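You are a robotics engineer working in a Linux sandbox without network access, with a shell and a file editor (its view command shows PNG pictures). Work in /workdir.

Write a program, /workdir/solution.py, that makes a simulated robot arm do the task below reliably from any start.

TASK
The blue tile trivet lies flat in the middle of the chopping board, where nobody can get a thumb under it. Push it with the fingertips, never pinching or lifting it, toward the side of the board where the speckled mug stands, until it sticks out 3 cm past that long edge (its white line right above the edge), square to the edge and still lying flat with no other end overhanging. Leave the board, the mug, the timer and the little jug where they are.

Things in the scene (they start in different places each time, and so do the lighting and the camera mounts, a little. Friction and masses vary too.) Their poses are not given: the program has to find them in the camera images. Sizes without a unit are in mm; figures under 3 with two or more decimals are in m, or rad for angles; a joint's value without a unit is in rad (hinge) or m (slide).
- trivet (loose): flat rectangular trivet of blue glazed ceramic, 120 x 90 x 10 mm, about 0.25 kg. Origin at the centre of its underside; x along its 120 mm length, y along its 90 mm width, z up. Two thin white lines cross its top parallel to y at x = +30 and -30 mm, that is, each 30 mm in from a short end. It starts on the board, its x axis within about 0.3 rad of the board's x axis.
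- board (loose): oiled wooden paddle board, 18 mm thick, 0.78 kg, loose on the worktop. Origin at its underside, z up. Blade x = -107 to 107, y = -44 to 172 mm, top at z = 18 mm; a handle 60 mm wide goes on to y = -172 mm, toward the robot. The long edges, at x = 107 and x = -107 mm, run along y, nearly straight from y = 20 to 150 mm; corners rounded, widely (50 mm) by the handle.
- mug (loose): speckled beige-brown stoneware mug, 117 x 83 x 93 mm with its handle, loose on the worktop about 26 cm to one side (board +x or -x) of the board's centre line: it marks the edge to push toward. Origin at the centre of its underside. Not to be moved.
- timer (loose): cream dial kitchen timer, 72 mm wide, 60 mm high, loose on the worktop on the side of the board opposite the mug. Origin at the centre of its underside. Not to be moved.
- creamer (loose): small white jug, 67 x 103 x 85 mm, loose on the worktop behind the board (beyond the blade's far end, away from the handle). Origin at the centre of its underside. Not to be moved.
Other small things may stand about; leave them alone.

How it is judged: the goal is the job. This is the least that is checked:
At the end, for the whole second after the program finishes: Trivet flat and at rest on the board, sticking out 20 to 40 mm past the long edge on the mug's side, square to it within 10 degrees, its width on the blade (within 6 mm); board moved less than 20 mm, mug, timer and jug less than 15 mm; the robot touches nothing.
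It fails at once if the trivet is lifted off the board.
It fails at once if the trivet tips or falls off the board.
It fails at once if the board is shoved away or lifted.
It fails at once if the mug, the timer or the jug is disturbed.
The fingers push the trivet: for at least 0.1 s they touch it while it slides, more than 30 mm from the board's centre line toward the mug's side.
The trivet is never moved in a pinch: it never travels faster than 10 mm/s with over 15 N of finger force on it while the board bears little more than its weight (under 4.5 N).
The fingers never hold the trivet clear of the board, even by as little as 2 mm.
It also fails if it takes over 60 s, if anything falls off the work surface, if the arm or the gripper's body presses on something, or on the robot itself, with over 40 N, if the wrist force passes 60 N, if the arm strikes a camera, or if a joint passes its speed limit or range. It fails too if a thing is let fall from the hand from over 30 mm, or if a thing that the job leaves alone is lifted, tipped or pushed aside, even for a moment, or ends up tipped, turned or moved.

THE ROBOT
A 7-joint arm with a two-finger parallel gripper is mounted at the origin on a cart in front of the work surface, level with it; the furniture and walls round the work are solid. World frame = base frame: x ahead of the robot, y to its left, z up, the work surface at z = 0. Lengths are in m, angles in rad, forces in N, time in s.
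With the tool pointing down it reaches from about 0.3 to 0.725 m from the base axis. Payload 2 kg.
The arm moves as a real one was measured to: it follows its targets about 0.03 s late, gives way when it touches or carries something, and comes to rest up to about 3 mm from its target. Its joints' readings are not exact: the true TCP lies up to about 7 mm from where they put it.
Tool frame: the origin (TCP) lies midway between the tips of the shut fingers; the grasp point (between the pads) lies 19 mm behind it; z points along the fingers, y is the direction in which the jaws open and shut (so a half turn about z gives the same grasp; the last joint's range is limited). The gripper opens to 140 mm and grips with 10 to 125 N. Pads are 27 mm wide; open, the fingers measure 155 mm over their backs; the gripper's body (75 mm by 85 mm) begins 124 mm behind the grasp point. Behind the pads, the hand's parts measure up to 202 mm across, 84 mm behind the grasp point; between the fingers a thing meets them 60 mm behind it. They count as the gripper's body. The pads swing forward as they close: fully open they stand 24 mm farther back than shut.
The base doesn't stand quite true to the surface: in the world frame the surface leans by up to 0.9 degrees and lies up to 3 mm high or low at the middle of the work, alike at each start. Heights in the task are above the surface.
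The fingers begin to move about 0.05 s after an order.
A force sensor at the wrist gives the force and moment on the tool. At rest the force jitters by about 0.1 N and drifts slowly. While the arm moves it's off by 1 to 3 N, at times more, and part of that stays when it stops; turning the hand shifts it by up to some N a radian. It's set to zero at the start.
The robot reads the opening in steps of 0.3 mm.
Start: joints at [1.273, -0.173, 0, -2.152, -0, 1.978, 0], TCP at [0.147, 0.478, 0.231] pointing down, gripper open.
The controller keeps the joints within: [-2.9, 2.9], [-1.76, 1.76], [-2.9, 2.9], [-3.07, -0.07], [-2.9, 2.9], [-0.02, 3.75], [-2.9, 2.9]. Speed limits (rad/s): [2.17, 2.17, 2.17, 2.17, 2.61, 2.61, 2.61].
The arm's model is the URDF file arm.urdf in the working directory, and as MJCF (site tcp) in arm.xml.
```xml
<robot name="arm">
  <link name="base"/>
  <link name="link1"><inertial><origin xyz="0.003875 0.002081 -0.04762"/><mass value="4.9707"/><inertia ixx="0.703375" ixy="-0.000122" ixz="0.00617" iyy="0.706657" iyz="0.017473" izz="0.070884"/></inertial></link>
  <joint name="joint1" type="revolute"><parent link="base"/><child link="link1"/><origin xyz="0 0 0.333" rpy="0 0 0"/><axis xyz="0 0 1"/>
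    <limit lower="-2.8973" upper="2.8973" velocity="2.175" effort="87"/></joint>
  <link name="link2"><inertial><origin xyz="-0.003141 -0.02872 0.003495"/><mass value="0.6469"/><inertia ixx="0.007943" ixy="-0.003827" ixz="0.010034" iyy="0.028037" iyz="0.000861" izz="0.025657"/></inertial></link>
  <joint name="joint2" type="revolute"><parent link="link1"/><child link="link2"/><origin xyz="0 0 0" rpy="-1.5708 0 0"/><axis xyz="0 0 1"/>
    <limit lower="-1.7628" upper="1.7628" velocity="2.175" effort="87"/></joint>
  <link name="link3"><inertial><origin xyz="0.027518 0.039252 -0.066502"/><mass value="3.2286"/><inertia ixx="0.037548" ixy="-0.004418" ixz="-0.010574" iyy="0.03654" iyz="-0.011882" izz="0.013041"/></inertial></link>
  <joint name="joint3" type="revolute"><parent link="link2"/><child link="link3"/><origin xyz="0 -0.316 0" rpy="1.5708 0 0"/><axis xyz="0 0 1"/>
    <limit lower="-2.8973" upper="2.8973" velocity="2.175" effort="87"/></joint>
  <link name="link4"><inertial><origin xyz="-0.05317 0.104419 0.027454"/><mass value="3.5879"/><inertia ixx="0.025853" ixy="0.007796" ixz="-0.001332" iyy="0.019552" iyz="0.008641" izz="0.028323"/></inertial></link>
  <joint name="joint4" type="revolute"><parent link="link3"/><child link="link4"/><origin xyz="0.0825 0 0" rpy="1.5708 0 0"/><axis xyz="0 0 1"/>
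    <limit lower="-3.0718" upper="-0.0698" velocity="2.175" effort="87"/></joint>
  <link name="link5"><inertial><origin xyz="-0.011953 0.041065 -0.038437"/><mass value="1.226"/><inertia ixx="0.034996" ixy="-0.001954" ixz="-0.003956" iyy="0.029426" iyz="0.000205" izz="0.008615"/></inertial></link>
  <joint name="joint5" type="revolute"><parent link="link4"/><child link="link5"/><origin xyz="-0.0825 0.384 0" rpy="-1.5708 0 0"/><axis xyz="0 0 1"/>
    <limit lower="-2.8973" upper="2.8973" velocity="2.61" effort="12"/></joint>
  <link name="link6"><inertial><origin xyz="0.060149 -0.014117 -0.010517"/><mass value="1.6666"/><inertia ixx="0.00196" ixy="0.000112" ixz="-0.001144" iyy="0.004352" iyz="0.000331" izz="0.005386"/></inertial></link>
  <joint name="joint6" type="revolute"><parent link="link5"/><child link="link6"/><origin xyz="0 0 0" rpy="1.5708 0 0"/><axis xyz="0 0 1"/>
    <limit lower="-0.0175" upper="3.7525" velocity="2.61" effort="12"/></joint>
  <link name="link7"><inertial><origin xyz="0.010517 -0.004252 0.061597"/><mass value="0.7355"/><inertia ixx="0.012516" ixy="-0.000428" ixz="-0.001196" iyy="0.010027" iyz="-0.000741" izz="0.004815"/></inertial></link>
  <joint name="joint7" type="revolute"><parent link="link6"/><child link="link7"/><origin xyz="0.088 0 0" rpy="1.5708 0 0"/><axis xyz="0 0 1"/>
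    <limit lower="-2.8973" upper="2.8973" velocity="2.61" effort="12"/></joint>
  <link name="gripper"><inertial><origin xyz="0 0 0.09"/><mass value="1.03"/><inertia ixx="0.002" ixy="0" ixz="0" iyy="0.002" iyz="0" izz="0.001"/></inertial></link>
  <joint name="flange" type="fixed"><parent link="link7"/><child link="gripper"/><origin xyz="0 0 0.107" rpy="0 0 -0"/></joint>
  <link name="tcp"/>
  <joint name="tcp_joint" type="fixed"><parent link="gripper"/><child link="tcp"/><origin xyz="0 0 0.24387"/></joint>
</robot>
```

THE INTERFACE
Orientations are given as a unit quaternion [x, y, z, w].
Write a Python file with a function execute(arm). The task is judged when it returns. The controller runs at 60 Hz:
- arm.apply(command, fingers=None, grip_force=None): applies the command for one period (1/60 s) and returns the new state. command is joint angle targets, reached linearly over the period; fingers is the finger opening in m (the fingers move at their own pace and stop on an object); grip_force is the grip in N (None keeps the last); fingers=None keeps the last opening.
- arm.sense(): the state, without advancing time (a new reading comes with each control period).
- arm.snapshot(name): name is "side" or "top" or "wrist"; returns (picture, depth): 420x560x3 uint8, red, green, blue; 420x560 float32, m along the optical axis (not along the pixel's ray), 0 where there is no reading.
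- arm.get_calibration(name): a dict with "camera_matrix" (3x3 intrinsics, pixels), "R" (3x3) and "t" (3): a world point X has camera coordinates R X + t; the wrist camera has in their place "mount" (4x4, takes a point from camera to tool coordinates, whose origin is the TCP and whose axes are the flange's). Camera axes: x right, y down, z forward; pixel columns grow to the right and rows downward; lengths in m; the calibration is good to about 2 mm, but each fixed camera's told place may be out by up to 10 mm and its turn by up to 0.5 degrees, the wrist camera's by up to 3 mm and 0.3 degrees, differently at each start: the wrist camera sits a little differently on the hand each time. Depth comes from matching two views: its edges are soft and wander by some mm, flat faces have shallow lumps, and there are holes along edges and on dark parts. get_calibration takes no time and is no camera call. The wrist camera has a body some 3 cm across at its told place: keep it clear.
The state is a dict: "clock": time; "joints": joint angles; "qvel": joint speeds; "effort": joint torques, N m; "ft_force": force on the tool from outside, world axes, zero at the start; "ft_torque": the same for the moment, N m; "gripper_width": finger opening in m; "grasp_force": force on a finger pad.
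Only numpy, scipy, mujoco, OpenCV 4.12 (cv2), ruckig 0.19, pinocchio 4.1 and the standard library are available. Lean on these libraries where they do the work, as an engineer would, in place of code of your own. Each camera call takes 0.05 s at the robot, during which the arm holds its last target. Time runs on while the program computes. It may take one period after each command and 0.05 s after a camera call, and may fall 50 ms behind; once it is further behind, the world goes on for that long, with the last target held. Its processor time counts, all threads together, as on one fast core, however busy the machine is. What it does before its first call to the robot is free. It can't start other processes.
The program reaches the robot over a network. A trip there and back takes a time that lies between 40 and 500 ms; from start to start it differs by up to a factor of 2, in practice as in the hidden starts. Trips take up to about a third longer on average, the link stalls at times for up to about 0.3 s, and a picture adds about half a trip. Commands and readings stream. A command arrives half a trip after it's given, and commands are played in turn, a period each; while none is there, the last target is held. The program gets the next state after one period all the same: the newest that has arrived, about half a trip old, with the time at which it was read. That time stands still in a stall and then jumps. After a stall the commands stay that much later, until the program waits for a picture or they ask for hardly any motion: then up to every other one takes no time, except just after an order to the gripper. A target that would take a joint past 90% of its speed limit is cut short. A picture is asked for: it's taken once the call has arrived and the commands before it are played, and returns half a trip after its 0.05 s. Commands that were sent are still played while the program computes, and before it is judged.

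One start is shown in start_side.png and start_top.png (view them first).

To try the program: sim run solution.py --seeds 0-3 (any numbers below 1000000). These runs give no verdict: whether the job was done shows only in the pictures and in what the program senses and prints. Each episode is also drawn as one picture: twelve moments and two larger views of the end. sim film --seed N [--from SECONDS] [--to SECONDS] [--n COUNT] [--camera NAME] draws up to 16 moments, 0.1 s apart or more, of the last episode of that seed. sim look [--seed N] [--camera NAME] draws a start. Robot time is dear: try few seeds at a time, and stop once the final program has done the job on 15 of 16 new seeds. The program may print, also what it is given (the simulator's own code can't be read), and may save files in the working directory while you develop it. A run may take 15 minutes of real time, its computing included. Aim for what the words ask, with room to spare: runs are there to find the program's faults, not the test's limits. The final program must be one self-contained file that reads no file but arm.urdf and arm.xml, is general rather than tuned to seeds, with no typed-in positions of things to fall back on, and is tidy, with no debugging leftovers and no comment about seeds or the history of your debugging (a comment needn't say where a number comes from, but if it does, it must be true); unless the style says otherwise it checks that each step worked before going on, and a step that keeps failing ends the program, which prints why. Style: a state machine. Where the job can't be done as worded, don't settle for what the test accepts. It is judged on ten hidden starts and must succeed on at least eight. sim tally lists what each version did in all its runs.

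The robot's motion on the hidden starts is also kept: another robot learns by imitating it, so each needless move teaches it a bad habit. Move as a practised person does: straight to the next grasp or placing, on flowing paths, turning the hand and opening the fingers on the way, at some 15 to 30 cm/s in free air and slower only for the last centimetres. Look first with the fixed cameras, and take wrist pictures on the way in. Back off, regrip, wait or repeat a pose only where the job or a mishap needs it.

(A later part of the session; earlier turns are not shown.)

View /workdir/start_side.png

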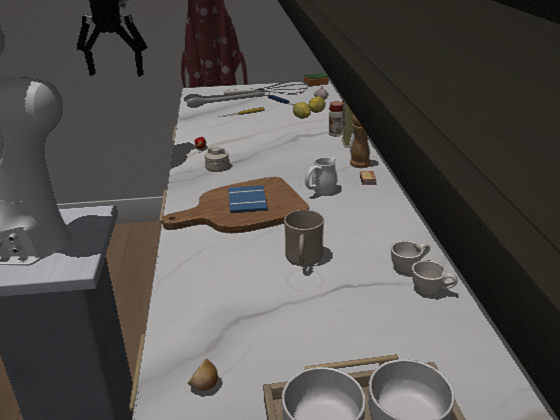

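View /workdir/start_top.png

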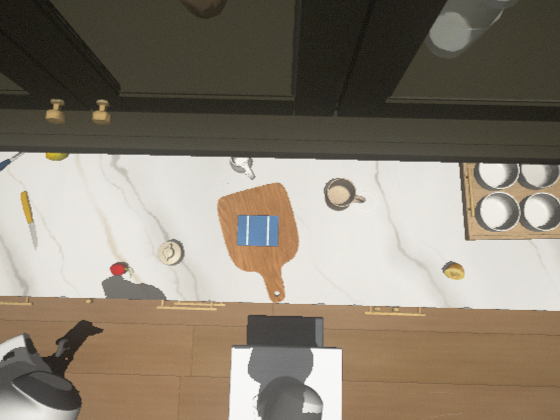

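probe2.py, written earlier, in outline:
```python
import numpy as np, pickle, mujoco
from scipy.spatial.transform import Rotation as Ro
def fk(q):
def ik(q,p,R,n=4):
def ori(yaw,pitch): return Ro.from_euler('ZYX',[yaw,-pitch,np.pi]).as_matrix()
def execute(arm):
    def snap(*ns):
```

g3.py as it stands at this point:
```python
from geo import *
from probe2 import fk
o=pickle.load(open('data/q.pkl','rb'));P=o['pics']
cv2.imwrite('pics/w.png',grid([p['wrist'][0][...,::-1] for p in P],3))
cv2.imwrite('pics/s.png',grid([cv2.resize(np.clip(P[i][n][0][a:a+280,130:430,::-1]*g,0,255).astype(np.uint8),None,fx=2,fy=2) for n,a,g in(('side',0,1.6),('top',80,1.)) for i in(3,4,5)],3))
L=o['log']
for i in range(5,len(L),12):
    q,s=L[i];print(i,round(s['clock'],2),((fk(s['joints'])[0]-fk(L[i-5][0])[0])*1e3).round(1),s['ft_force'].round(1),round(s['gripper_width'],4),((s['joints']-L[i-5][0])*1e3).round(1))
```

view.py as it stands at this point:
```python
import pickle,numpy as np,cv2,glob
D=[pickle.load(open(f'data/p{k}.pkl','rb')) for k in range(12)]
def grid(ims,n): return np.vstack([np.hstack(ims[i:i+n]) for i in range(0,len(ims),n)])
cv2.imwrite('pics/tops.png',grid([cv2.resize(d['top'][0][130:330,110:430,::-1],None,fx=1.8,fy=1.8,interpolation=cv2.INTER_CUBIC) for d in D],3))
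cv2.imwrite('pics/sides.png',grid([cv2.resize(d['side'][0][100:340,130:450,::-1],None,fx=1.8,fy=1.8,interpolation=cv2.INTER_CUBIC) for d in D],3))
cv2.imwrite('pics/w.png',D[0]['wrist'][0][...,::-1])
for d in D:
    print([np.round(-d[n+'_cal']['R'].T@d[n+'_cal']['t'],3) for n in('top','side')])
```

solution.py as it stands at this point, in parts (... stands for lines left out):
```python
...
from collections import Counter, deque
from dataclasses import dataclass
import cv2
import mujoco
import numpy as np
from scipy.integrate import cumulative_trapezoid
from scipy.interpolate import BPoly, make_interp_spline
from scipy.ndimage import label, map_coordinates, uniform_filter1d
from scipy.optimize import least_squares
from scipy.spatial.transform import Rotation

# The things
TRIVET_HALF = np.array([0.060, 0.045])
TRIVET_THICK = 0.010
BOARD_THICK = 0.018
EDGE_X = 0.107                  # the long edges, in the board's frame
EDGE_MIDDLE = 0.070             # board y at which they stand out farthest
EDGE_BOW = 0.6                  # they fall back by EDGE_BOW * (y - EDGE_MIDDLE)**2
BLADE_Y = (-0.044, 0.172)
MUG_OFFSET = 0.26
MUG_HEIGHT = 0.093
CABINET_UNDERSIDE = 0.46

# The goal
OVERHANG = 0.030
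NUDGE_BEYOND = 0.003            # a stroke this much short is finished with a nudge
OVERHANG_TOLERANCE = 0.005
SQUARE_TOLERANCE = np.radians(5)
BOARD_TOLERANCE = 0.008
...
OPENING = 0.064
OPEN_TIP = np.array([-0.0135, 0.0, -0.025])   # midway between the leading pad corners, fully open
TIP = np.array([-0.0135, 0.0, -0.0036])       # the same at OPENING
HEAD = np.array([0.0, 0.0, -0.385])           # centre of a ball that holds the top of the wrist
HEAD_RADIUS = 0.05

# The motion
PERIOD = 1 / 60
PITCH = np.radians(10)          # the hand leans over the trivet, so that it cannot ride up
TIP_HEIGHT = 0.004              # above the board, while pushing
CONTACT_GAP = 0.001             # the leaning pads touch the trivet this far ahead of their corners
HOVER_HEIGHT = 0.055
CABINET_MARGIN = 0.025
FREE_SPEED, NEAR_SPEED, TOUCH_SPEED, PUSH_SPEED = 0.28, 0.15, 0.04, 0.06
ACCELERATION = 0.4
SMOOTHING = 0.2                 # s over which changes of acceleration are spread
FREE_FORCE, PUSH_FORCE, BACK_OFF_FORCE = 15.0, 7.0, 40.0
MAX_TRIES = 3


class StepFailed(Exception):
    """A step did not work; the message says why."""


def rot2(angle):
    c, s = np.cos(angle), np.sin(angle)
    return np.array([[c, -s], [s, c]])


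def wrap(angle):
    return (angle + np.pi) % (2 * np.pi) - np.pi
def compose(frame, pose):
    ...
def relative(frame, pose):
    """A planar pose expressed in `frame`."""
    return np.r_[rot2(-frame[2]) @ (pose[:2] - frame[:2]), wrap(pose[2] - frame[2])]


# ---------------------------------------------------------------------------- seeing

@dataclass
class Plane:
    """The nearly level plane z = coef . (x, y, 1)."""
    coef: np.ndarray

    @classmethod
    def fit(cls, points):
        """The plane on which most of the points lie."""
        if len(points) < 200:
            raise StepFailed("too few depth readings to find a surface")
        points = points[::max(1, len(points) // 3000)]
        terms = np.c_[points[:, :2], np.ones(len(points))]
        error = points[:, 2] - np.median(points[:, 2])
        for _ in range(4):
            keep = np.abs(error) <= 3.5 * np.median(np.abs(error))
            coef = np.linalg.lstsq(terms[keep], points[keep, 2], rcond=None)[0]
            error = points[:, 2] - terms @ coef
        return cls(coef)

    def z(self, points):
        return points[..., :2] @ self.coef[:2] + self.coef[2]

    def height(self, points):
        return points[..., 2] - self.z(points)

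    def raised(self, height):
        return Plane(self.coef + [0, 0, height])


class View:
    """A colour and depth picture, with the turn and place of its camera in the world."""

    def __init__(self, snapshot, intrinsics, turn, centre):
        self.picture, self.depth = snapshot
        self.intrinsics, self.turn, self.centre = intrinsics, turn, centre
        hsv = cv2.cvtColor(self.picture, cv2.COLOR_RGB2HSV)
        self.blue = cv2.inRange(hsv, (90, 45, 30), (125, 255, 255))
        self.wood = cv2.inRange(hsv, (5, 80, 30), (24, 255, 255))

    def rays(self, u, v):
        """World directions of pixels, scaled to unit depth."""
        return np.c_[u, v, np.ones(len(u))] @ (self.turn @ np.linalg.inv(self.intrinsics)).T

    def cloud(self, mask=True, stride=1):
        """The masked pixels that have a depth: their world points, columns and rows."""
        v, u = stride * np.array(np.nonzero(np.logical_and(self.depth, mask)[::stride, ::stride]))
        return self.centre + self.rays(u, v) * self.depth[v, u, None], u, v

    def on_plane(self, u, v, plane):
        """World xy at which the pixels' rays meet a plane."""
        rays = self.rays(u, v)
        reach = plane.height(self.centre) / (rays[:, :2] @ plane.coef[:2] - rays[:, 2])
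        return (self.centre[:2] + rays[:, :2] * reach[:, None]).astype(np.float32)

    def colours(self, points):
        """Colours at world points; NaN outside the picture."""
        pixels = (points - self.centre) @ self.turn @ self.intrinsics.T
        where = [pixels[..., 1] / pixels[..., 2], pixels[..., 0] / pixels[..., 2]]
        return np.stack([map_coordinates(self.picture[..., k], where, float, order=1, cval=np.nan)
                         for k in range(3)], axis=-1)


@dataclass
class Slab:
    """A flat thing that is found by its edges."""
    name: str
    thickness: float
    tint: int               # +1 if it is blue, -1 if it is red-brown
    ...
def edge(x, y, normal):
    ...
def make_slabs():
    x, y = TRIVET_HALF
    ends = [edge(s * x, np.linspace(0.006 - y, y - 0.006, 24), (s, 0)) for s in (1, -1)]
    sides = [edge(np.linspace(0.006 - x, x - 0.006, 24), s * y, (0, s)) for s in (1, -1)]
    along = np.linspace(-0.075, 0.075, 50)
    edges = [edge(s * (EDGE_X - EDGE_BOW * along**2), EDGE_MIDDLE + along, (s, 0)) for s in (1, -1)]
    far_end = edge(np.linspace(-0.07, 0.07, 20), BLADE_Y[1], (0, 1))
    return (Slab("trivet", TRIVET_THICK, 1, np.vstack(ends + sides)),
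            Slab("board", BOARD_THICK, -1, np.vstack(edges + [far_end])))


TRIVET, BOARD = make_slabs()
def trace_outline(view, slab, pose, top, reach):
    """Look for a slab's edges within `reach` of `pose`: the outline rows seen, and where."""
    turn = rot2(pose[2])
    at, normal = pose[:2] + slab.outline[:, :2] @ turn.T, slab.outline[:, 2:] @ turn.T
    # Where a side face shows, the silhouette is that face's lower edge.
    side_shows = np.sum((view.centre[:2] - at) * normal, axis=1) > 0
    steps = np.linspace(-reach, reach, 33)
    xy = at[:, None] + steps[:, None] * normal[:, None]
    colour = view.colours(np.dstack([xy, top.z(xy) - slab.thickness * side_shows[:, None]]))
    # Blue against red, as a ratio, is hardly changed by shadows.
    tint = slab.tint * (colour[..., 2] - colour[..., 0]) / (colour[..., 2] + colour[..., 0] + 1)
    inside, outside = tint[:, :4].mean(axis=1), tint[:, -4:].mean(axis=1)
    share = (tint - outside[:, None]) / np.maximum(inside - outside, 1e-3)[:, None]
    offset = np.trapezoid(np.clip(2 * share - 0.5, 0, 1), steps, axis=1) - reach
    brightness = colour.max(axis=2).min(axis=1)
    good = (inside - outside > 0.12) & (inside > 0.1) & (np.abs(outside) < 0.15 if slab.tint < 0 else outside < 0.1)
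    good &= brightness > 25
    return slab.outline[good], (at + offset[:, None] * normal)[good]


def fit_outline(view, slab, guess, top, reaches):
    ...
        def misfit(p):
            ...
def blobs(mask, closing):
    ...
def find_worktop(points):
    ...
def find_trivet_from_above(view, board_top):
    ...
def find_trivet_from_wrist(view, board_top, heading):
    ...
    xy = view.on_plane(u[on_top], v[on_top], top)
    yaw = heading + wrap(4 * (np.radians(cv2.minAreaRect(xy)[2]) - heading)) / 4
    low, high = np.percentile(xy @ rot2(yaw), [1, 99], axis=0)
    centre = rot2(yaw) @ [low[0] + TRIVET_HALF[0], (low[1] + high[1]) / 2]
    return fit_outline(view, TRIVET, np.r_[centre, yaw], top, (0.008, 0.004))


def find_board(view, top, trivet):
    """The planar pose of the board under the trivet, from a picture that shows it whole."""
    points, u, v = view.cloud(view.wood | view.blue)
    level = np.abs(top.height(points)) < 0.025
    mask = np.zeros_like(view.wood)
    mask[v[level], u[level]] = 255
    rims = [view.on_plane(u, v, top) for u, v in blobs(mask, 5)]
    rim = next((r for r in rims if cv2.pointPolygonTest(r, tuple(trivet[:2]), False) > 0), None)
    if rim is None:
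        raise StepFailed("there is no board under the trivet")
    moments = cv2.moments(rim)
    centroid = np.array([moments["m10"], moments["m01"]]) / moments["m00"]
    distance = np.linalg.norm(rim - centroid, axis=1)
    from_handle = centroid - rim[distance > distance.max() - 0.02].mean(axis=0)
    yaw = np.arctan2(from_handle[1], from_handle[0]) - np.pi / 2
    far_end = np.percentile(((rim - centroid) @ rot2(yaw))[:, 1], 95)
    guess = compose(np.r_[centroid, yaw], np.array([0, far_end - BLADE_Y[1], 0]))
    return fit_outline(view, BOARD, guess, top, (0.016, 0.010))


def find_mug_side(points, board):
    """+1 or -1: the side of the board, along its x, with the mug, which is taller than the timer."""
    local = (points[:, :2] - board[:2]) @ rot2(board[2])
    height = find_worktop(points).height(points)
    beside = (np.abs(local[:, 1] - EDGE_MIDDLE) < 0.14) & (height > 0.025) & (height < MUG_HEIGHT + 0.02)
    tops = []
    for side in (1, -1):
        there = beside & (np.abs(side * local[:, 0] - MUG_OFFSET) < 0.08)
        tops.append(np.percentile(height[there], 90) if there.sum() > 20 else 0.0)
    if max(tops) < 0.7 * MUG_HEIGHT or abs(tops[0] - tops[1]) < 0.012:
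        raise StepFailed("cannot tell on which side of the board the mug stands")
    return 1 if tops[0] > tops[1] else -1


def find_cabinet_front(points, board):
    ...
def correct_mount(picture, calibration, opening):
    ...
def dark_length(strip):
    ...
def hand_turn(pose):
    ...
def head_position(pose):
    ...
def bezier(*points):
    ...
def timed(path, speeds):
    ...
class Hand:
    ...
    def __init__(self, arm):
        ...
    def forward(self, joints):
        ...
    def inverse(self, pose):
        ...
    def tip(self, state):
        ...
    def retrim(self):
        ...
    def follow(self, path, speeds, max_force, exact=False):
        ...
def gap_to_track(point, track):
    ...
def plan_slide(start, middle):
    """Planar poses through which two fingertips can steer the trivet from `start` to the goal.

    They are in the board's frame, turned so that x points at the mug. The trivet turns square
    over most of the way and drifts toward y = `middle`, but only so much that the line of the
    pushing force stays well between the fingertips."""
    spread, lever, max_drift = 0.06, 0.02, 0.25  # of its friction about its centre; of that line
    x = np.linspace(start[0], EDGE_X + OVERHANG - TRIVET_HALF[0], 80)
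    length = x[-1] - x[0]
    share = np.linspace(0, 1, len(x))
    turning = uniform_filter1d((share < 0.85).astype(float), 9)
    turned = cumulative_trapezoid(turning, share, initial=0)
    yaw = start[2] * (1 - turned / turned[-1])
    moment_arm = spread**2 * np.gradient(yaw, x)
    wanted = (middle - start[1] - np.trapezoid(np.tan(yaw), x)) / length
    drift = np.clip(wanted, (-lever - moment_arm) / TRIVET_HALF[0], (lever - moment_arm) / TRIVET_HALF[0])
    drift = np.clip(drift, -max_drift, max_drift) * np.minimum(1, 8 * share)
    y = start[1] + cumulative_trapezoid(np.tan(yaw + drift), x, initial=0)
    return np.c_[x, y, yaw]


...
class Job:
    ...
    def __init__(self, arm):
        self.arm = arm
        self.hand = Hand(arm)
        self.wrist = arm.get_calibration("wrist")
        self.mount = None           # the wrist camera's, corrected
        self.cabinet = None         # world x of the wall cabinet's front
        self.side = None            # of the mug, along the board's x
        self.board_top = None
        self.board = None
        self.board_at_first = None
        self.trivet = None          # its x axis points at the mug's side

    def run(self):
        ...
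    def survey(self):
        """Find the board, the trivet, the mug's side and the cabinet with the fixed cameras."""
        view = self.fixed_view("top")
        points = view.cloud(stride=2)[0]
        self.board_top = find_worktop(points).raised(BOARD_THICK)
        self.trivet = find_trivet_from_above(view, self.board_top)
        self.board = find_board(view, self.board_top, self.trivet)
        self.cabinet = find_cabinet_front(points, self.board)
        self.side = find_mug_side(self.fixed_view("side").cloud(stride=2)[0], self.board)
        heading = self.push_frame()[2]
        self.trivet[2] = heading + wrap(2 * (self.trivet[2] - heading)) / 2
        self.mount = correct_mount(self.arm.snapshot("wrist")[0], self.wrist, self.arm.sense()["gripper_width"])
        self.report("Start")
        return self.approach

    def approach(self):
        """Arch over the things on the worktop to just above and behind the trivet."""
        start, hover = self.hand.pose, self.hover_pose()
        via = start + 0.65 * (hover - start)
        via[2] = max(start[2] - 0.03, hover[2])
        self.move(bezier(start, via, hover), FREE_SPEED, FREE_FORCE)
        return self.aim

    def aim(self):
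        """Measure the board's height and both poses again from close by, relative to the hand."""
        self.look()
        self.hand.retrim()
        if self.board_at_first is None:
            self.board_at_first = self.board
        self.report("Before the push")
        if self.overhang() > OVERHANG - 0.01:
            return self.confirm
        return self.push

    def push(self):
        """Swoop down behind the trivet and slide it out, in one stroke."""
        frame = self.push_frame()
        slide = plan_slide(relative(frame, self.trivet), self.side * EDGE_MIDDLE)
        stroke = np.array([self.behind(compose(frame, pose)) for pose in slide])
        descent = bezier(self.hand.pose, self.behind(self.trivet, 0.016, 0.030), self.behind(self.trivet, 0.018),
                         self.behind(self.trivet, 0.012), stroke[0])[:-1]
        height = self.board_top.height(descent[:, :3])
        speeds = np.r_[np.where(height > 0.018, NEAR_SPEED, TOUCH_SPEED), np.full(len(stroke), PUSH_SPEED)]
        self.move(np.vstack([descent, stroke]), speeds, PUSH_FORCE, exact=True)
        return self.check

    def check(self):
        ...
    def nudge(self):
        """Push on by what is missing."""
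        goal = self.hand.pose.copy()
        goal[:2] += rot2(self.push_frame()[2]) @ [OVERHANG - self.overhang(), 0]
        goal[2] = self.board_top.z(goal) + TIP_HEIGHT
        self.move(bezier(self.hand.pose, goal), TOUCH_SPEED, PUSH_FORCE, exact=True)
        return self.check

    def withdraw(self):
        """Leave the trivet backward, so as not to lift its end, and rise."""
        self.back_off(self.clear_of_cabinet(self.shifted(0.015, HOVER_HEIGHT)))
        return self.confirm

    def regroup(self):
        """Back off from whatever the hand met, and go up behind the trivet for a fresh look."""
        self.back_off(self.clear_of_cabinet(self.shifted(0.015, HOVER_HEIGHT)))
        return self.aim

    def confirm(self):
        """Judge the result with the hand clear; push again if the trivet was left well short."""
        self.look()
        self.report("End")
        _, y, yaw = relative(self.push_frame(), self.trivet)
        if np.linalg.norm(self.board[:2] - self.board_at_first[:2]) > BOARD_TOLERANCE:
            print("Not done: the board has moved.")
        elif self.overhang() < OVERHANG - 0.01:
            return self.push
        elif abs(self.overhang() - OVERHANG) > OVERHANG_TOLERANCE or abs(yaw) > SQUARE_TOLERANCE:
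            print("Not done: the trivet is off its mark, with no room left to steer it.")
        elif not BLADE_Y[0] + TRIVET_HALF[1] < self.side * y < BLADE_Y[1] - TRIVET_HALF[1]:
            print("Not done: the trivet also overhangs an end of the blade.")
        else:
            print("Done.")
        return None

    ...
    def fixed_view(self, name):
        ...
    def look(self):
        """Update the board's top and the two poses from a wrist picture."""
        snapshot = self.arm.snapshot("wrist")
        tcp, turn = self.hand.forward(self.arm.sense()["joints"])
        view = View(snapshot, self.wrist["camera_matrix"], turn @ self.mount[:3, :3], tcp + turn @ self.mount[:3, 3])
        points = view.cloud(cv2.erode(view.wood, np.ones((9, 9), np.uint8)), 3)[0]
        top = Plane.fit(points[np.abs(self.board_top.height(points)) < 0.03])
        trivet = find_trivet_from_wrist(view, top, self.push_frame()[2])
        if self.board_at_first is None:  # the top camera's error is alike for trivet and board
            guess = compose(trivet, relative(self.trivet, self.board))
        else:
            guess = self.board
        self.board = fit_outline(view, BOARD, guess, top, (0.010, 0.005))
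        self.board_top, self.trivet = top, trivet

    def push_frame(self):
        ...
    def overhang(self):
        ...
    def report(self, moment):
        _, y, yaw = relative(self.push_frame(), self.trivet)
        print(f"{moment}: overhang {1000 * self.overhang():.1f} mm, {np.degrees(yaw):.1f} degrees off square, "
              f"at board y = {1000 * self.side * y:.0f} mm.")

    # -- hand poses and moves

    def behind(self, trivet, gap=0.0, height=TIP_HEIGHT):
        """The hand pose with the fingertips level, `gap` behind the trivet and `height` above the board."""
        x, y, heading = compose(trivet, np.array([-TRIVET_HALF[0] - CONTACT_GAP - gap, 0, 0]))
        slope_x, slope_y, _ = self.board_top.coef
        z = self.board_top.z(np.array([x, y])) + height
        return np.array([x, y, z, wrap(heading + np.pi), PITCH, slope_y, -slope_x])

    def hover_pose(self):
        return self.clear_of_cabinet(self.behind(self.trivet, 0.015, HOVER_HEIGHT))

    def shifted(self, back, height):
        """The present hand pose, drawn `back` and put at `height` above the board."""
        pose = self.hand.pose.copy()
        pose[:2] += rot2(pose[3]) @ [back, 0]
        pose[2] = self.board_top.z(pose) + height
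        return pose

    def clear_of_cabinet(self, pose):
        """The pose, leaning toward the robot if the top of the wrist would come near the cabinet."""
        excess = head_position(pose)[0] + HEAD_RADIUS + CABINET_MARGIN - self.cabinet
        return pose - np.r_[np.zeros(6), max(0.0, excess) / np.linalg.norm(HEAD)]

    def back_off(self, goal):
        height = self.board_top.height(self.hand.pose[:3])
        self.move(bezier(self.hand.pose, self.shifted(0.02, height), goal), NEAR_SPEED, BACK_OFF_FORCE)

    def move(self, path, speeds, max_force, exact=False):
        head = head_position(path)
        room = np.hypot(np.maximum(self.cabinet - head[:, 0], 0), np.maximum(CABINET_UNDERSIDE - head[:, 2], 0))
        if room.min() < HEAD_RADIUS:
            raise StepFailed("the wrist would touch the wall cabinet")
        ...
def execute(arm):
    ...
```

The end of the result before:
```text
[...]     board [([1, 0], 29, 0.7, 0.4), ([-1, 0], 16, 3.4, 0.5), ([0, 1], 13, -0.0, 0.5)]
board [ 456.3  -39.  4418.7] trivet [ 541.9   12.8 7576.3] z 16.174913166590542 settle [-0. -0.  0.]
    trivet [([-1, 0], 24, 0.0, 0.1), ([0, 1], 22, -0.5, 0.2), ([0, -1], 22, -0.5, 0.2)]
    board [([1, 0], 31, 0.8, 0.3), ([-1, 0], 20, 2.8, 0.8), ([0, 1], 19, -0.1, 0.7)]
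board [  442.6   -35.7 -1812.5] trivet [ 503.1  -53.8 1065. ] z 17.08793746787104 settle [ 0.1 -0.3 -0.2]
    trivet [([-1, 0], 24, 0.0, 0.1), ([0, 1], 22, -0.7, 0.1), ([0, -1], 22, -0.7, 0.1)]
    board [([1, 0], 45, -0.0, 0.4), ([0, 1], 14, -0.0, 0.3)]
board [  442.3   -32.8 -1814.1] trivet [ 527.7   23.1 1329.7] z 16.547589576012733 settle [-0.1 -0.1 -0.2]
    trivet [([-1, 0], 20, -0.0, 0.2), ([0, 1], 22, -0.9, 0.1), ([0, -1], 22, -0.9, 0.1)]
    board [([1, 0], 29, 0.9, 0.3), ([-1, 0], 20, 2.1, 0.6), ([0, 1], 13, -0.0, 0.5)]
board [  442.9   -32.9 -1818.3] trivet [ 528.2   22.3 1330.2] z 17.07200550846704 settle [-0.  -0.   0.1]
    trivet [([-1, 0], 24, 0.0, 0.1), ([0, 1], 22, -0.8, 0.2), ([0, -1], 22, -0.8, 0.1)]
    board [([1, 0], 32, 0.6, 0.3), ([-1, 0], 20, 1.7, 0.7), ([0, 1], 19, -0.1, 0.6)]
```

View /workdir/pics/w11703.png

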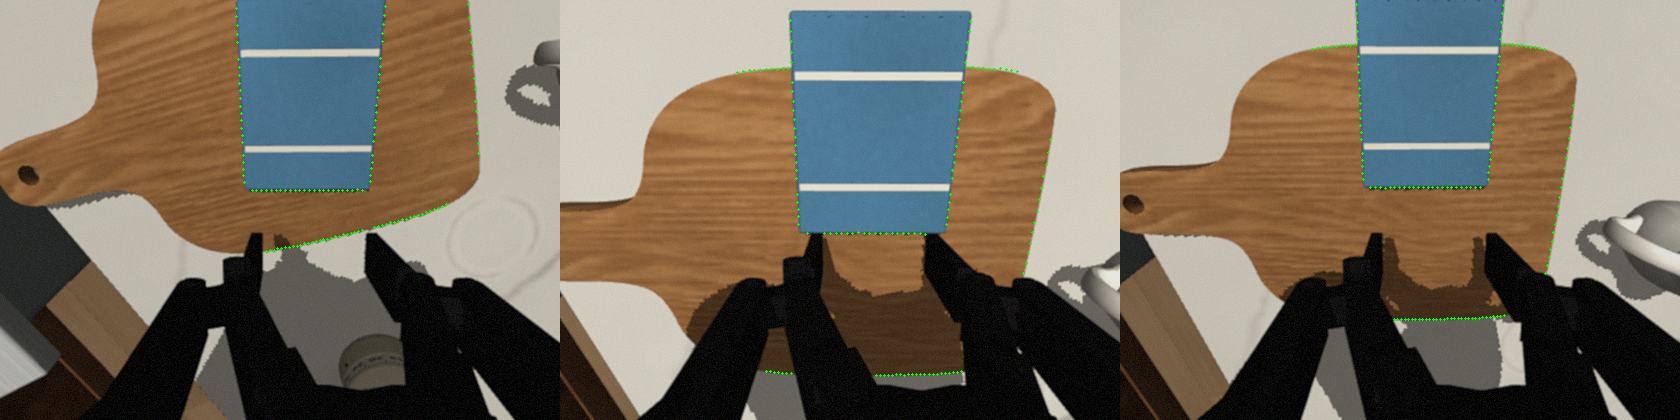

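```bash
cd /workdir; cat > t5.py <<'E'
import pickle,sys
from solution import *
from probe2 import fk
np.set_printoptions(suppress=True,linewidth=190,precision=2)
for key in sys.argv[1:]:
    o=pickle.load(open(f'data/r{key}.pkl','rb'));W=[p for p in o['pics'][3:] if p[0]=='wrist'];M=o['mount']
    for p,(b,t,c) in zip(W,o['looks']):
        a,R=fk(p[3]['joints']);v=View(p[1],o['cal']['wrist']['camera_matrix'],R@M[:3,:3],a+R@M[:3,3]);top=Plane(c).raised(.01)
        xs=np.linspace(-.007,.007,57);ys=np.linspace(-.038,.038,30);r=[]
        for x0 in(-.03,.03):
            xy=np.stack(np.meshgrid(x0+xs,ys),-1)@rot2(t[2]).T+t[:2]
            col=v.colours(np.dstack([xy,top.z(xy)]))[...,0];w=np.clip(col-col[:,[0,1,-1,-2]].mean(1)[:,None]-5,0,None)
            r.append(x0+np.median((w*xs).sum(1)/w.sum(1)))
        m,s=trace_outline(v,TRIVET,t,top,.004);e=np.sum(((s-t[:2])@rot2(t[2])-m[:,:2])*m[:,2:],1)
        H=top.height(v.centre);ws=1+e[m[:,3]!=0].mean()/.045;ls=(r[1]-r[0])/.06
        P=v.cloud(cv2.erode(v.blue,np.ones((11,11))),2)[0]
        print(key,'lines',np.array(r)*1e3,'scale lines %.4f width %.4f'%(ls,ws),'further by %.1f %.1f mm'%(H*(1/ls-1)*1e3,H*(1/ws-1)*1e3),'H %.3f'%H,'blue-plane %.2f'%(np.median(top.height(P))*1e3))
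E
python t5.py 56656 11703
```

```text
56656 lines [-30.63  29.54] scale lines 1.0028 width 0.9931 further by -0.7 1.8 mm H 0.254 blue-plane 0.05
56656 lines [-30.85  29.29] scale lines 1.0023 width 0.9891 further by -0.5 2.2 mm H 0.200 blue-plane 0.03
56656 lines [-30.64  29.5 ] scale lines 1.0024 width 0.9900 further by -0.6 2.5 mm H 0.249 blue-plane -0.00
11703 lines [-30.63  29.13] scale lines 0.9961 width 0.9857 further by 1.0 3.6 mm H 0.248 blue-plane -0.05
11703 lines [-31.    28.75] scale lines 0.9958 width 0.9810 further by 0.8 3.9 mm H 0.201 blue-plane -0.07
11703 lines [-30.54  29.2 ] scale lines 0.9956 width 0.9826 further by 1.1 4.4 mm H 0.249 blue-plane -0.03
```

```bash
cd /workdir; cat > t6.py <<'E'
import pickle,sys
from solution import *
from probe2 import fk
np.set_printoptions(suppress=True,linewidth=220,precision=1)
o=pickle.load(open('data/r56656.pkl','rb'));M=o['mount'];q=pickle.load(open('data/q.pkl','rb'));b,t,c=o['looks'][0];top=Plane(c).raised(.0005)
ys=np.arange(-.01,.161,.01);print(ys*1e3)
S=Slab('b',.018,-1,np.vstack([edge(s*.106,ys,(s,0)) for s in(1,-1)]+[edge(np.arange(-.08,.081,.01),.172,(0,1))]))
pics=[(p['wrist'],p['s']) for p in q['pics'][1:]]+[(p[1],p[3]) for p in o['pics'][3:6]]
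for im,s in pics:
    a,R=fk(s['joints']);v=View(im,o['cal']['wrist']['camera_matrix'],R@M[:3,:3],a+R@M[:3,3])
    m,s=trace_outline(v,S,b,top,.012);e=((s-b[:2])@rot2(b[2]))*1e3
    print('cam',((v.centre[:2]-b[:2])@rot2(b[2]))*1e3,v.centre[2].round(2))
    for sg in(1,-1):
        r=np.full(len(ys),np.nan);k=m[:,2]==sg;r[np.round((m[k,1]+.01)/.01).astype(int)]=e[k,0]
        if k.any():print('  ',r)
    print('   end',e[m[:,3]==1,1])
im=o['pics'][4][1][0]
cv2.imwrite('pics/w.png',cv2.resize(im[30:130,160:480,::-1],None,fx=5,fy=5,interpolation=0))
E
python t6.py
```

View /workdir/pics/w.png

```text
[-10.   0.  10.  20.  30.  40.  50.  60.  70.  80.  90. 100. 110. 120. 130. 140. 150. 160.]
cam [-6.1 -8.2] 0.37
   [101.9 103.2 104.9 105.  105.5 106.  106.1 106.  106.6 106.3 106.2 105.9 105.7 105.1 104.5 103.2 100.6  96.3]
   end [170.5 170.8 171.2 171.4 171.5 172.  172.  171.9 172.1 172.  171.9 172.  171.8 171.6 171.3 170.7 170.3]
cam [-7.9 27.4] 0.3
   [101.7 103.2 104.6 104.9 105.5 106.1 106.  106.4 106.3 106.1 106.1 105.9 105.8   nan   nan 102.8 101.3  97.1]
   end [172.6 173.  173.2 173.2 173.5 173.5 173.6 173.6 173.6 173.6 173.5 173.3 173.1 172.9 172.4 171.7]
cam [-5.1 17.3] 0.25
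   [101.5 103.1 104.4   nan 105.2 105.3 105.7 105.8 105.8 105.8   nan   nan   nan   nan   nan 102.5 100.1   nan]
   end [171.6 171.7 171.7 171.9 171.6 171.6 171.5 171.4 171.  170.6 169.8]
cam [-95.1 -22.2] 0.25
   [  nan   nan   nan   nan   nan   nan   nan   nan 104.6 104.5 104.4 104.3 104.  103.8 102.9   nan   nan   nan]
   [-107.5 -109.2 -110.3 -110.9 -111.5 -111.7 -112.1 -112.2 -112.2 -112.3 -112.1 -111.9 -111.7 -111.6 -110.7 -109.3 -106.8    nan]
   end [170.9 171.2 171.3 171.4 171.6 171.7 171.7]
cam [-60.  -13.3] 0.27
   [101.5   nan   nan   nan   nan   nan   nan   nan   nan   nan   nan   nan   nan   nan   nan   nan   nan   nan]
   [-106.5 -108.1 -109.4 -110.1 -110.5 -110.8 -111.1 -111.2 -111.3 -111.4 -111.1 -110.9 -110.8 -110.5 -109.8 -108.2 -105.7 -101.3]
   end [171.3 171.6 171.6 172.  171.9 172.  172.2]
cam [ 4.1 43.9] 0.28
   [102.  103.8 105.  105.6 106.1 106.3 106.2 106.7 106.7 106.6 106.4 106.  106.  105.8   nan   nan 100.4  96.4]
   end [171.6 171.7 172.  171.8 172.1 172.  172.1 172.  171.9 171.7 171.6 171.2 170.9 170.3]
cam [-106.3   47.8] 0.23
   [100.7 102.3 103.4   nan   nan   nan   nan   nan   nan   nan   nan 104.5 104.4 104.    nan   nan   nan   nan]
   [-108.2 -109.6 -110.6    nan    nan    nan    nan    nan    nan    nan    nan    nan    nan    nan -111.3 -110.3 -108.6 -106. ]
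   end [170.3 170.9 171.2 171.6 171.6 171.8 171.8 171.9 171.9 171.8]
cam [-87.6  36.1] 0.28
   [  nan   nan   nan   nan   nan   nan   nan 105.4 105.4 105.4 105.1 105.1 104.9 104.5 103.8 102.3   nan   nan]
   [-106.9 -108.6 -109.6 -110.3    nan    nan    nan    nan    nan    nan    nan    nan    nan -110.9 -110.1 -108.6 -106.3 -101.6]
   end [170.4 171.1 171.4 171.7 171.8 172.  171.9 172.1 172.  172.  172.  172.  171.8 171.5]
```

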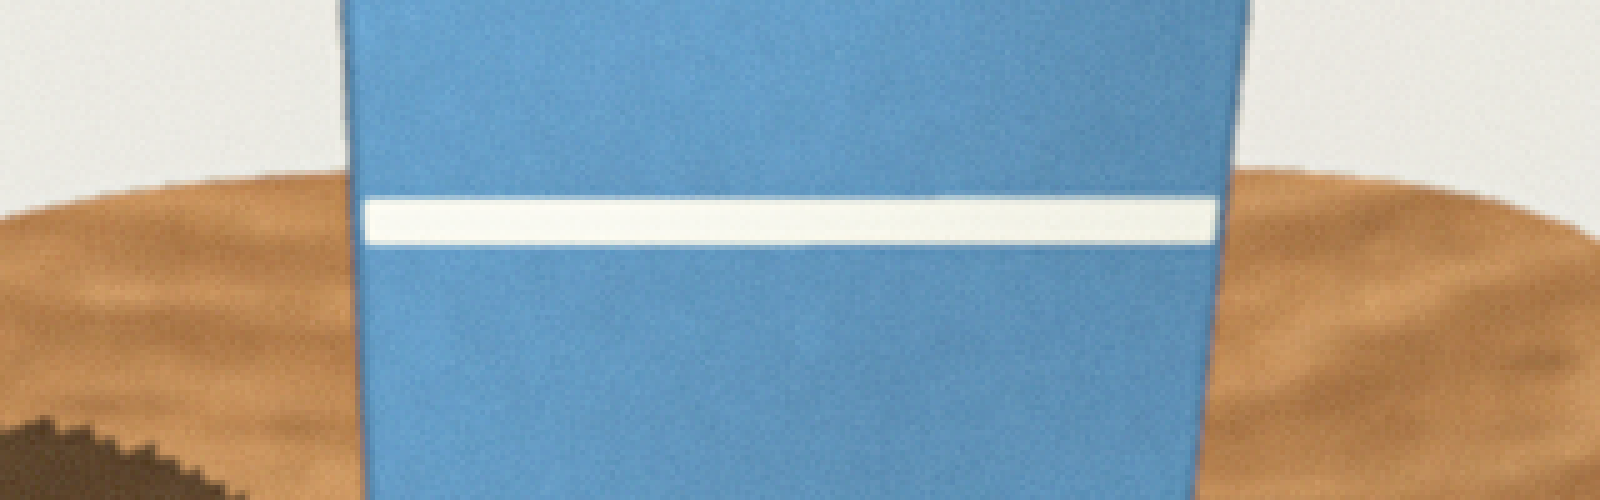

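```bash
cd /workdir; python - <<'E'
s=open('solution.py').read()
def rep(a,b):
    global s
    assert s.count(a)==1,a
    s=s.replace(a,b)
rep("""BOARD_THICK = 0.018
EDGE_X = 0.107                  # the long edges, in the board's frame
EDGE_MIDDLE = 0.070             # board y at which they stand out farthest
EDGE_BOW = 0.6                  # they fall back by EDGE_BOW * (y - EDGE_MIDDLE)**2
""","""LINE_X = 0.030                  # the white lines, from the trivet's centre
BOARD_THICK = 0.018
RIM_X = 0.1095                  # the board's rounded long edges bow out this far,
EDGE_MIDDLE = 0.070             # at this board y,
EDGE_BOW = 0.65                 # and fall back by EDGE_BOW * (y - EDGE_MIDDLE)**2
EDGE_X = 0.108                  # where the trivet's sides cross them
""")
rep("""    tint: int               # +1""","""    rounding: float         # how far from its top or underside the silhouette runs
    tint: int               # +1""")
rep("s * (EDGE_X - EDGE_BOW","s * (RIM_X - EDGE_BOW")
rep('"trivet", TRIVET_THICK, 1,','"trivet", TRIVET_THICK, 0.001, 1,')
rep('"board", BOARD_THICK, -1,','"board", BOARD_THICK, 0.003, -1,')
rep("""    steps = np.linspace(-reach, reach, 33)
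""","""    drop = np.where(side_shows, slab.thickness - slab.rounding, slab.rounding)
    steps = np.linspace(-reach, reach, 33)
""")
rep("top.z(xy) - slab.thickness * side_shows[:, None]","top.z(xy) - drop[:, None]")
rep("""    brightness = colour.max(axis=2).min(axis=1)
    good = (inside - outside > 0.12) & (inside > 0.1) & (np.abs(outside) < 0.15 if slab.tint < 0 else outside < 0.1)
    good &= brightness > 25
""","""    surround = outside < 0.1 if slab.tint > 0 else np.abs(outside) < 0.15  # not the trivet, round the board
    off_fingers = colour.max(axis=2).min(axis=1) > 25
    good = (inside > 0.1) & (inside - outside > 0.12) & surround & off_fingers
""")
rep('''def find_board(view''','''def refine_on_lines(view, board_top, trivet):
    """The board's top and the trivet's pose, corrected by the trivet's white lines.

    Their middle fixes the trivet along its length; their spacing shows the depth's error of scale."""
    top = board_top.raised(TRIVET_THICK)
    across = np.linspace(-0.007, 0.007, 43)
    lines = []
    for x in (-LINE_X, LINE_X):
        xy = np.dstack(np.meshgrid(x + across, np.linspace(-0.038, 0.038, 30))) @ rot2(trivet[2]).T + trivet[:2]
        red = view.colours(np.dstack([xy, top.z(xy)]))[..., 0]
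        white = np.clip(red / red[:, [0, 1, -2, -1]].mean(axis=1, keepdims=True) - 1.15, 0, None)
        white = white[white.max(axis=1) > 0.2]
        if len(white) < 10:
            raise StepFailed("the trivet's white lines do not show")
        lines.append(x + np.median(white @ across / white.sum(axis=1)))
    scale = np.clip(2 * LINE_X / (lines[1] - lines[0]), 0.99, 1.01)
    trivet = compose(trivet, np.array([np.mean(lines), 0, 0]))
    trivet[:2] = view.centre[:2] + scale * (trivet[:2] - view.centre[:2])
    return board_top.raised((1 - scale) * top.height(view.centre)), trivet


def find_board(view''')
rep("EDGE_MIDDLE) < 0.14)","EDGE_MIDDLE) < 0.10)")
rep("MUG_OFFSET) < 0.08)","MUG_OFFSET) < 0.07)")
rep("""        trivet = find_trivet_from_wrist(view, top, self.push_frame()[2])
""","""        top, trivet = refine_on_lines(view, top, find_trivet_from_wrist(view, top, self.push_frame()[2]))
""")
rep("""    spread, lever, max_drift = 0.06, 0.02, 0.25  # of its friction about its centre; of that line
""","")
rep("""    yaw = start[2] * (1 - turned / turned[-1])
    moment_arm = spread**2 * np.gradient(yaw, x)
""","""    yaw = start[2] - np.clip(start[2], -MAX_CURVATURE * length, MAX_CURVATURE * length) * turned / turned[-1]
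    moment_arm = FRICTION_RADIUS**2 * np.gradient(yaw, x)
""")
rep("(-lever - moment_arm) / TRIVET_HALF[0], (lever - moment_arm)","(-MAX_LEVER - moment_arm) / TRIVET_HALF[0], (MAX_LEVER - moment_arm)")
rep("-max_drift, max_drift","-MAX_DRIFT, MAX_DRIFT")
rep("""MAX_TRIES = 3
""","""MAX_TRIES = 3

# Steering the trivet
FRICTION_RADIUS = 0.06          # about how far from its centre its friction acts
MAX_LEVER = 0.02                # of the pushing force, from midway between the fingertips
MAX_DRIFT = 0.25                # between the way it points and the way it goes
MAX_CURVATURE = 8.0
""")
rep("""        self.mount = correct_mount(self.arm.snapshot("wrist")[0], self.wrist, self.arm.sense()["gripper_width"])
""","""        try:
            self.mount = correct_mount(self.arm.snapshot("wrist")[0], self.wrist, self.arm.sense()["gripper_width"])
        except StepFailed as failure:
            print(f"Using the wrist camera's told place: {failure}.")
""")
rep("""        self.mount = None           # the wrist camera's, corrected
""","""        self.mount = self.wrist["mount"]
        self.tip_height = TIP_HEIGHT
""")
rep("""        if self.overhang() > OVERHANG - 0.01:
            return self.confirm
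        return self.push
""","""        return self.push if self.overhang() < OVERHANG - OVERHANG_TOLERANCE else self.confirm
""")
rep("elif self.overhang() < OVERHANG - 0.01:","elif self.overhang() < OVERHANG - OVERHANG_TOLERANCE:")
rep("elif abs(self.overhang() - OVERHANG) > OVERHANG_TOLERANCE or","elif self.overhang() > OVERHANG + OVERHANG_TOLERANCE or")
rep("z(goal) + TIP_HEIGHT","z(goal) + self.tip_height")
rep('''rise."""
        self.back_off(self.clear_of_cabinet(self.shifted(0.015, HOVER_HEIGHT)))''','''rise."""
        self.back_off()''')
rep('''        """Back off from whatever the hand met, and go up behind the trivet for a fresh look."""
        self.back_off(self.clear_of_cabinet(self.shifted(0.015, HOVER_HEIGHT)))''','''        """Back off for a fresh look, and push a little higher in case the fingertips met the board."""
        self.back_off()
        self.tip_height += 0.0015''')
rep("""    def back_off(self, goal):
        height = self.board_top.height(self.hand.pose[:3])
        self.move(bezier(self.hand.pose, self.shifted(0.02, height), goal), NEAR_SPEED, BACK_OFF_FORCE)
""","""    def back_off(self):
        via = self.shifted(0.016, self.board_top.height(self.hand.pose[:3]) + 0.002)
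        goal = self.clear_of_cabinet(self.shifted(0.02, HOVER_HEIGHT))
        self.move(bezier(self.hand.pose, via, goal), NEAR_SPEED, BACK_OFF_FORCE)
""")
rep("""gap=0.0, height=TIP_HEIGHT):
        \"\"\"The hand pose with the fingertips level, `gap` behind the trivet and `height` above the board.\"\"\"""","""gap=0.0, rise=0.0):
        \"\"\"The hand pose for pushing the trivet, fingertips level; or `gap` behind and `rise` above that.\"\"\"""")
rep("z(np.array([x, y])) + height","z(np.array([x, y])) + self.tip_height + rise")
rep("0.016, 0.030)","0.016, 0.025)")
rep("HOVER_HEIGHT = 0.055","HOVER_HEIGHT = 0.05")
rep("""    def hover_pose(self):
        return self.clear_of_cabinet(self.behind(self.trivet, 0.015, HOVER_HEIGHT))

""","")
rep("self.hand.pose, self.hover_pose()","self.hand.pose, self.clear_of_cabinet(self.behind(self.trivet, 0.015, HOVER_HEIGHT))")
open('solution.py','w').write(s)
E
cat solution.py tail.txt > dev.py; rm data/r*.pkl; sim run dev.py --seeds 3-6 | tee out.txt
cat > an.py <<'E'
import pickle,sys,re
from solution import *
from probe2 import fk
np.set_printoptions(suppress=True,linewidth=220,precision=1)
txt=open('out.txt').read()
for seed,key in re.findall(r'seed (\d+): ran.*?key (\d+)',txt,re.S):
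    o=pickle.load(open(f'data/r{key}.pkl','rb'));L=o['log'];W=[p for p in o['pics'][3:] if p[0]=='wrist'];K=o['looks']
    if len(K)<3: print(seed,key,'short');continue
    T=[];H=[]
    for q,s,pose,trim,c in L:
        p,R=fk(s['joints']);T.append(p+R@TIP);H.append(p+R@HEAD)
    T=np.array(T);H=np.array(H);F=np.array([l[1]['ft_force'] for l in L]);a,b=W[0][4],W[1][4]
    h=Plane(K[1][2]).height(T[a:b]);k=np.argmax(h<.0055)
    room=np.hypot(np.maximum(.578-H[:,0],0),np.maximum(.465-H[:,2],0)).min()-.05
    p,R=fk(W[1][3]['joints']);rel=relative(K[1][1],np.r_[(p+R@TIP)[:2],np.arctan2(-R[1,0],-R[0,0])])
    def V(n,pic): c=o['cal'][n];return View(pic,c['camera_matrix'],c['R'].T,-c['R'].T@c['t'])
    P=V('side',o['pics'][1][1]).cloud()[0];P=P[(P[:,2]>.04)&(P[:,2]<.11)&(P[:,0]>.3)&(P[:,0]<.8)&(abs(P[:,1])<.5)]
    clr=np.linalg.norm(P[::5,None]-T[None,::4],axis=2);clr=np.sort(clr.min(1))[3]
    print(seed,key,'h %.1f..%.1f'%(h[k:].min()*1e3,h[k:].max()*1e3),'F %.1f'%np.linalg.norm(F[a:b]-W[0][3]['ft_force'],axis=1).max(),'Ffree %.1f'%np.linalg.norm(F[:a],axis=1).max(),'room %.0f'%(room*1e3),'things %.0f'%(clr*1e3),'hand-trivet',rel*[1e3,1e3,57.3],'board moved',(K[-1][0]-K[0][0])*[1e3,1e3,57.3],'dz',np.array([Plane(k[2]).z(K[1][1])-Plane(K[0][2]).z(K[1][1]) for k in K[1:]])*1e3,'q7 %.2f'%L[a][0][6],'mount',(o['mount']-o['cal']['wrist']['mount'])[:3,3]*1e3,'gap %.2f'%(L[a][1]['clock']-L[a-1][1]['clock']))
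E
python an.py
```

```text
seed 3: ran (9.31 s)
  peaks (forces smoothed over 0.04 s; joint_speed as a share of its limit): {'wrist_N': 1.89, 'joint_speed': 0.34}
  printed:
    Start: overhang -68.3 mm, -11.8 degrees off square, at board y = 55 mm.
    Before the push: overhang -67.8 mm, -11.6 degrees off square, at board y = 54 mm.
    After the push: overhang 29.9 mm, 0.3 degrees off square, at board y = 61 mm.
    End: overhang 29.4 mm, 0.3 degrees off square, at board y = 61 mm.
    Done.
    key 66457
seed 4: ran (9.04 s)
  peaks (forces smoothed over 0.04 s; joint_speed as a share of its limit): {'wrist_N': 2.14, 'joint_speed': 0.31}
  printed:
    Start: overhang -42.4 mm, -11.1 degrees off square, at board y = 53 mm.
    Before the push: overhang -41.9 mm, -11.1 degrees off square, at board y = 52 mm.
    After the push: overhang 30.2 mm, 0.5 degrees off square, at board y = 55 mm.
    End: overhang 29.8 mm, 0.6 degrees off square, at board y = 55 mm.
    Done.
    key 48053
seed 5: ran (9.07 s)
  peaks (forces smoothed over 0.04 s; joint_speed as a share of its limit): {'wrist_N': 1.77, 'joint_speed': 0.36}
  printed:
    Start: overhang -26.3 mm, -15.7 degrees off square, at board y = 53 mm.
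    Before the push: overhang -25.0 mm, -15.6 degrees off square, at board y = 51 mm.
    After the push: overhang 28.9 mm, -0.4 degrees off square, at board y = 69 mm.
    End: overhang 29.0 mm, 0.3 degrees off square, at board y = 69 mm.
    Done.
    key 21423
seed 6: ran (9.94 s)
  peaks (forces smoothed over 0.04 s; joint_speed as a share of its limit): {'wrist_N': 1.53, 'joint_speed': 0.32}
  printed:
    Start: overhang -72.5 mm, -5.9 degrees off square, at board y = 60 mm.
    Before the push: overhang -72.2 mm, -5.7 degrees off square, at board y = 58 mm.
    After the push: overhang 29.3 mm, 0.2 degrees off square, at board y = 68 mm.
    End: overhang 28.6 mm, 0.5 degrees off square, at board y = 68 mm.
    Done.
    key 84717
seed 3 drawn, picture: /workdir/pics/film_21_3.png
seed 4 drawn, picture: /workdir/pics/film_21_4.png
seed 5 drawn, picture: /workdir/pics/film_21_5.png
seed 6 drawn, picture: /workdir/pics/film_21_6.png
4 run
3 66457 h 5.6..59.7 F 2.7 Ffree 2.6 room 35 things 173 hand-trivet [-60.8   2.9   0.1] board moved [-0.2  1.1 -0.4] dz [-1.7 -1.4] q7 -1.59 mount [ 0.9 -0.3  1.3] gap 0.13
4 48053 h 3.3..5.4 F 2.2 Ffree 2.2 room 25 things 158 hand-trivet [-61.1   2.   -0.1] board moved [-0.2  0.4 -0.5] dz [-0.3 -0.4] q7 -1.30 mount [ 1.5 -0.2 -2.3] gap 0.12
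5 21423 h 4.0..5.1 F 2.9 Ffree 2.8 room 20 things 20 hand-trivet [-61.1  -1.8  -0.1] board moved [-0.2  1.2 -0.2] dz [-0.2  0.1] q7 2.17 mount [ 2.9  0.5 -1. ] gap 0.20
6 84717 h 3.7..5.2 F 2.3 Ffree 2.5 room 26 things 144 hand-trivet [-61.1  -1.3  -0.3] board moved [ 0.2  1.  -0.2] dz [0.5 0.8] q7 1.72 mount [0.6 0.5 2.2] gap 0.15
```

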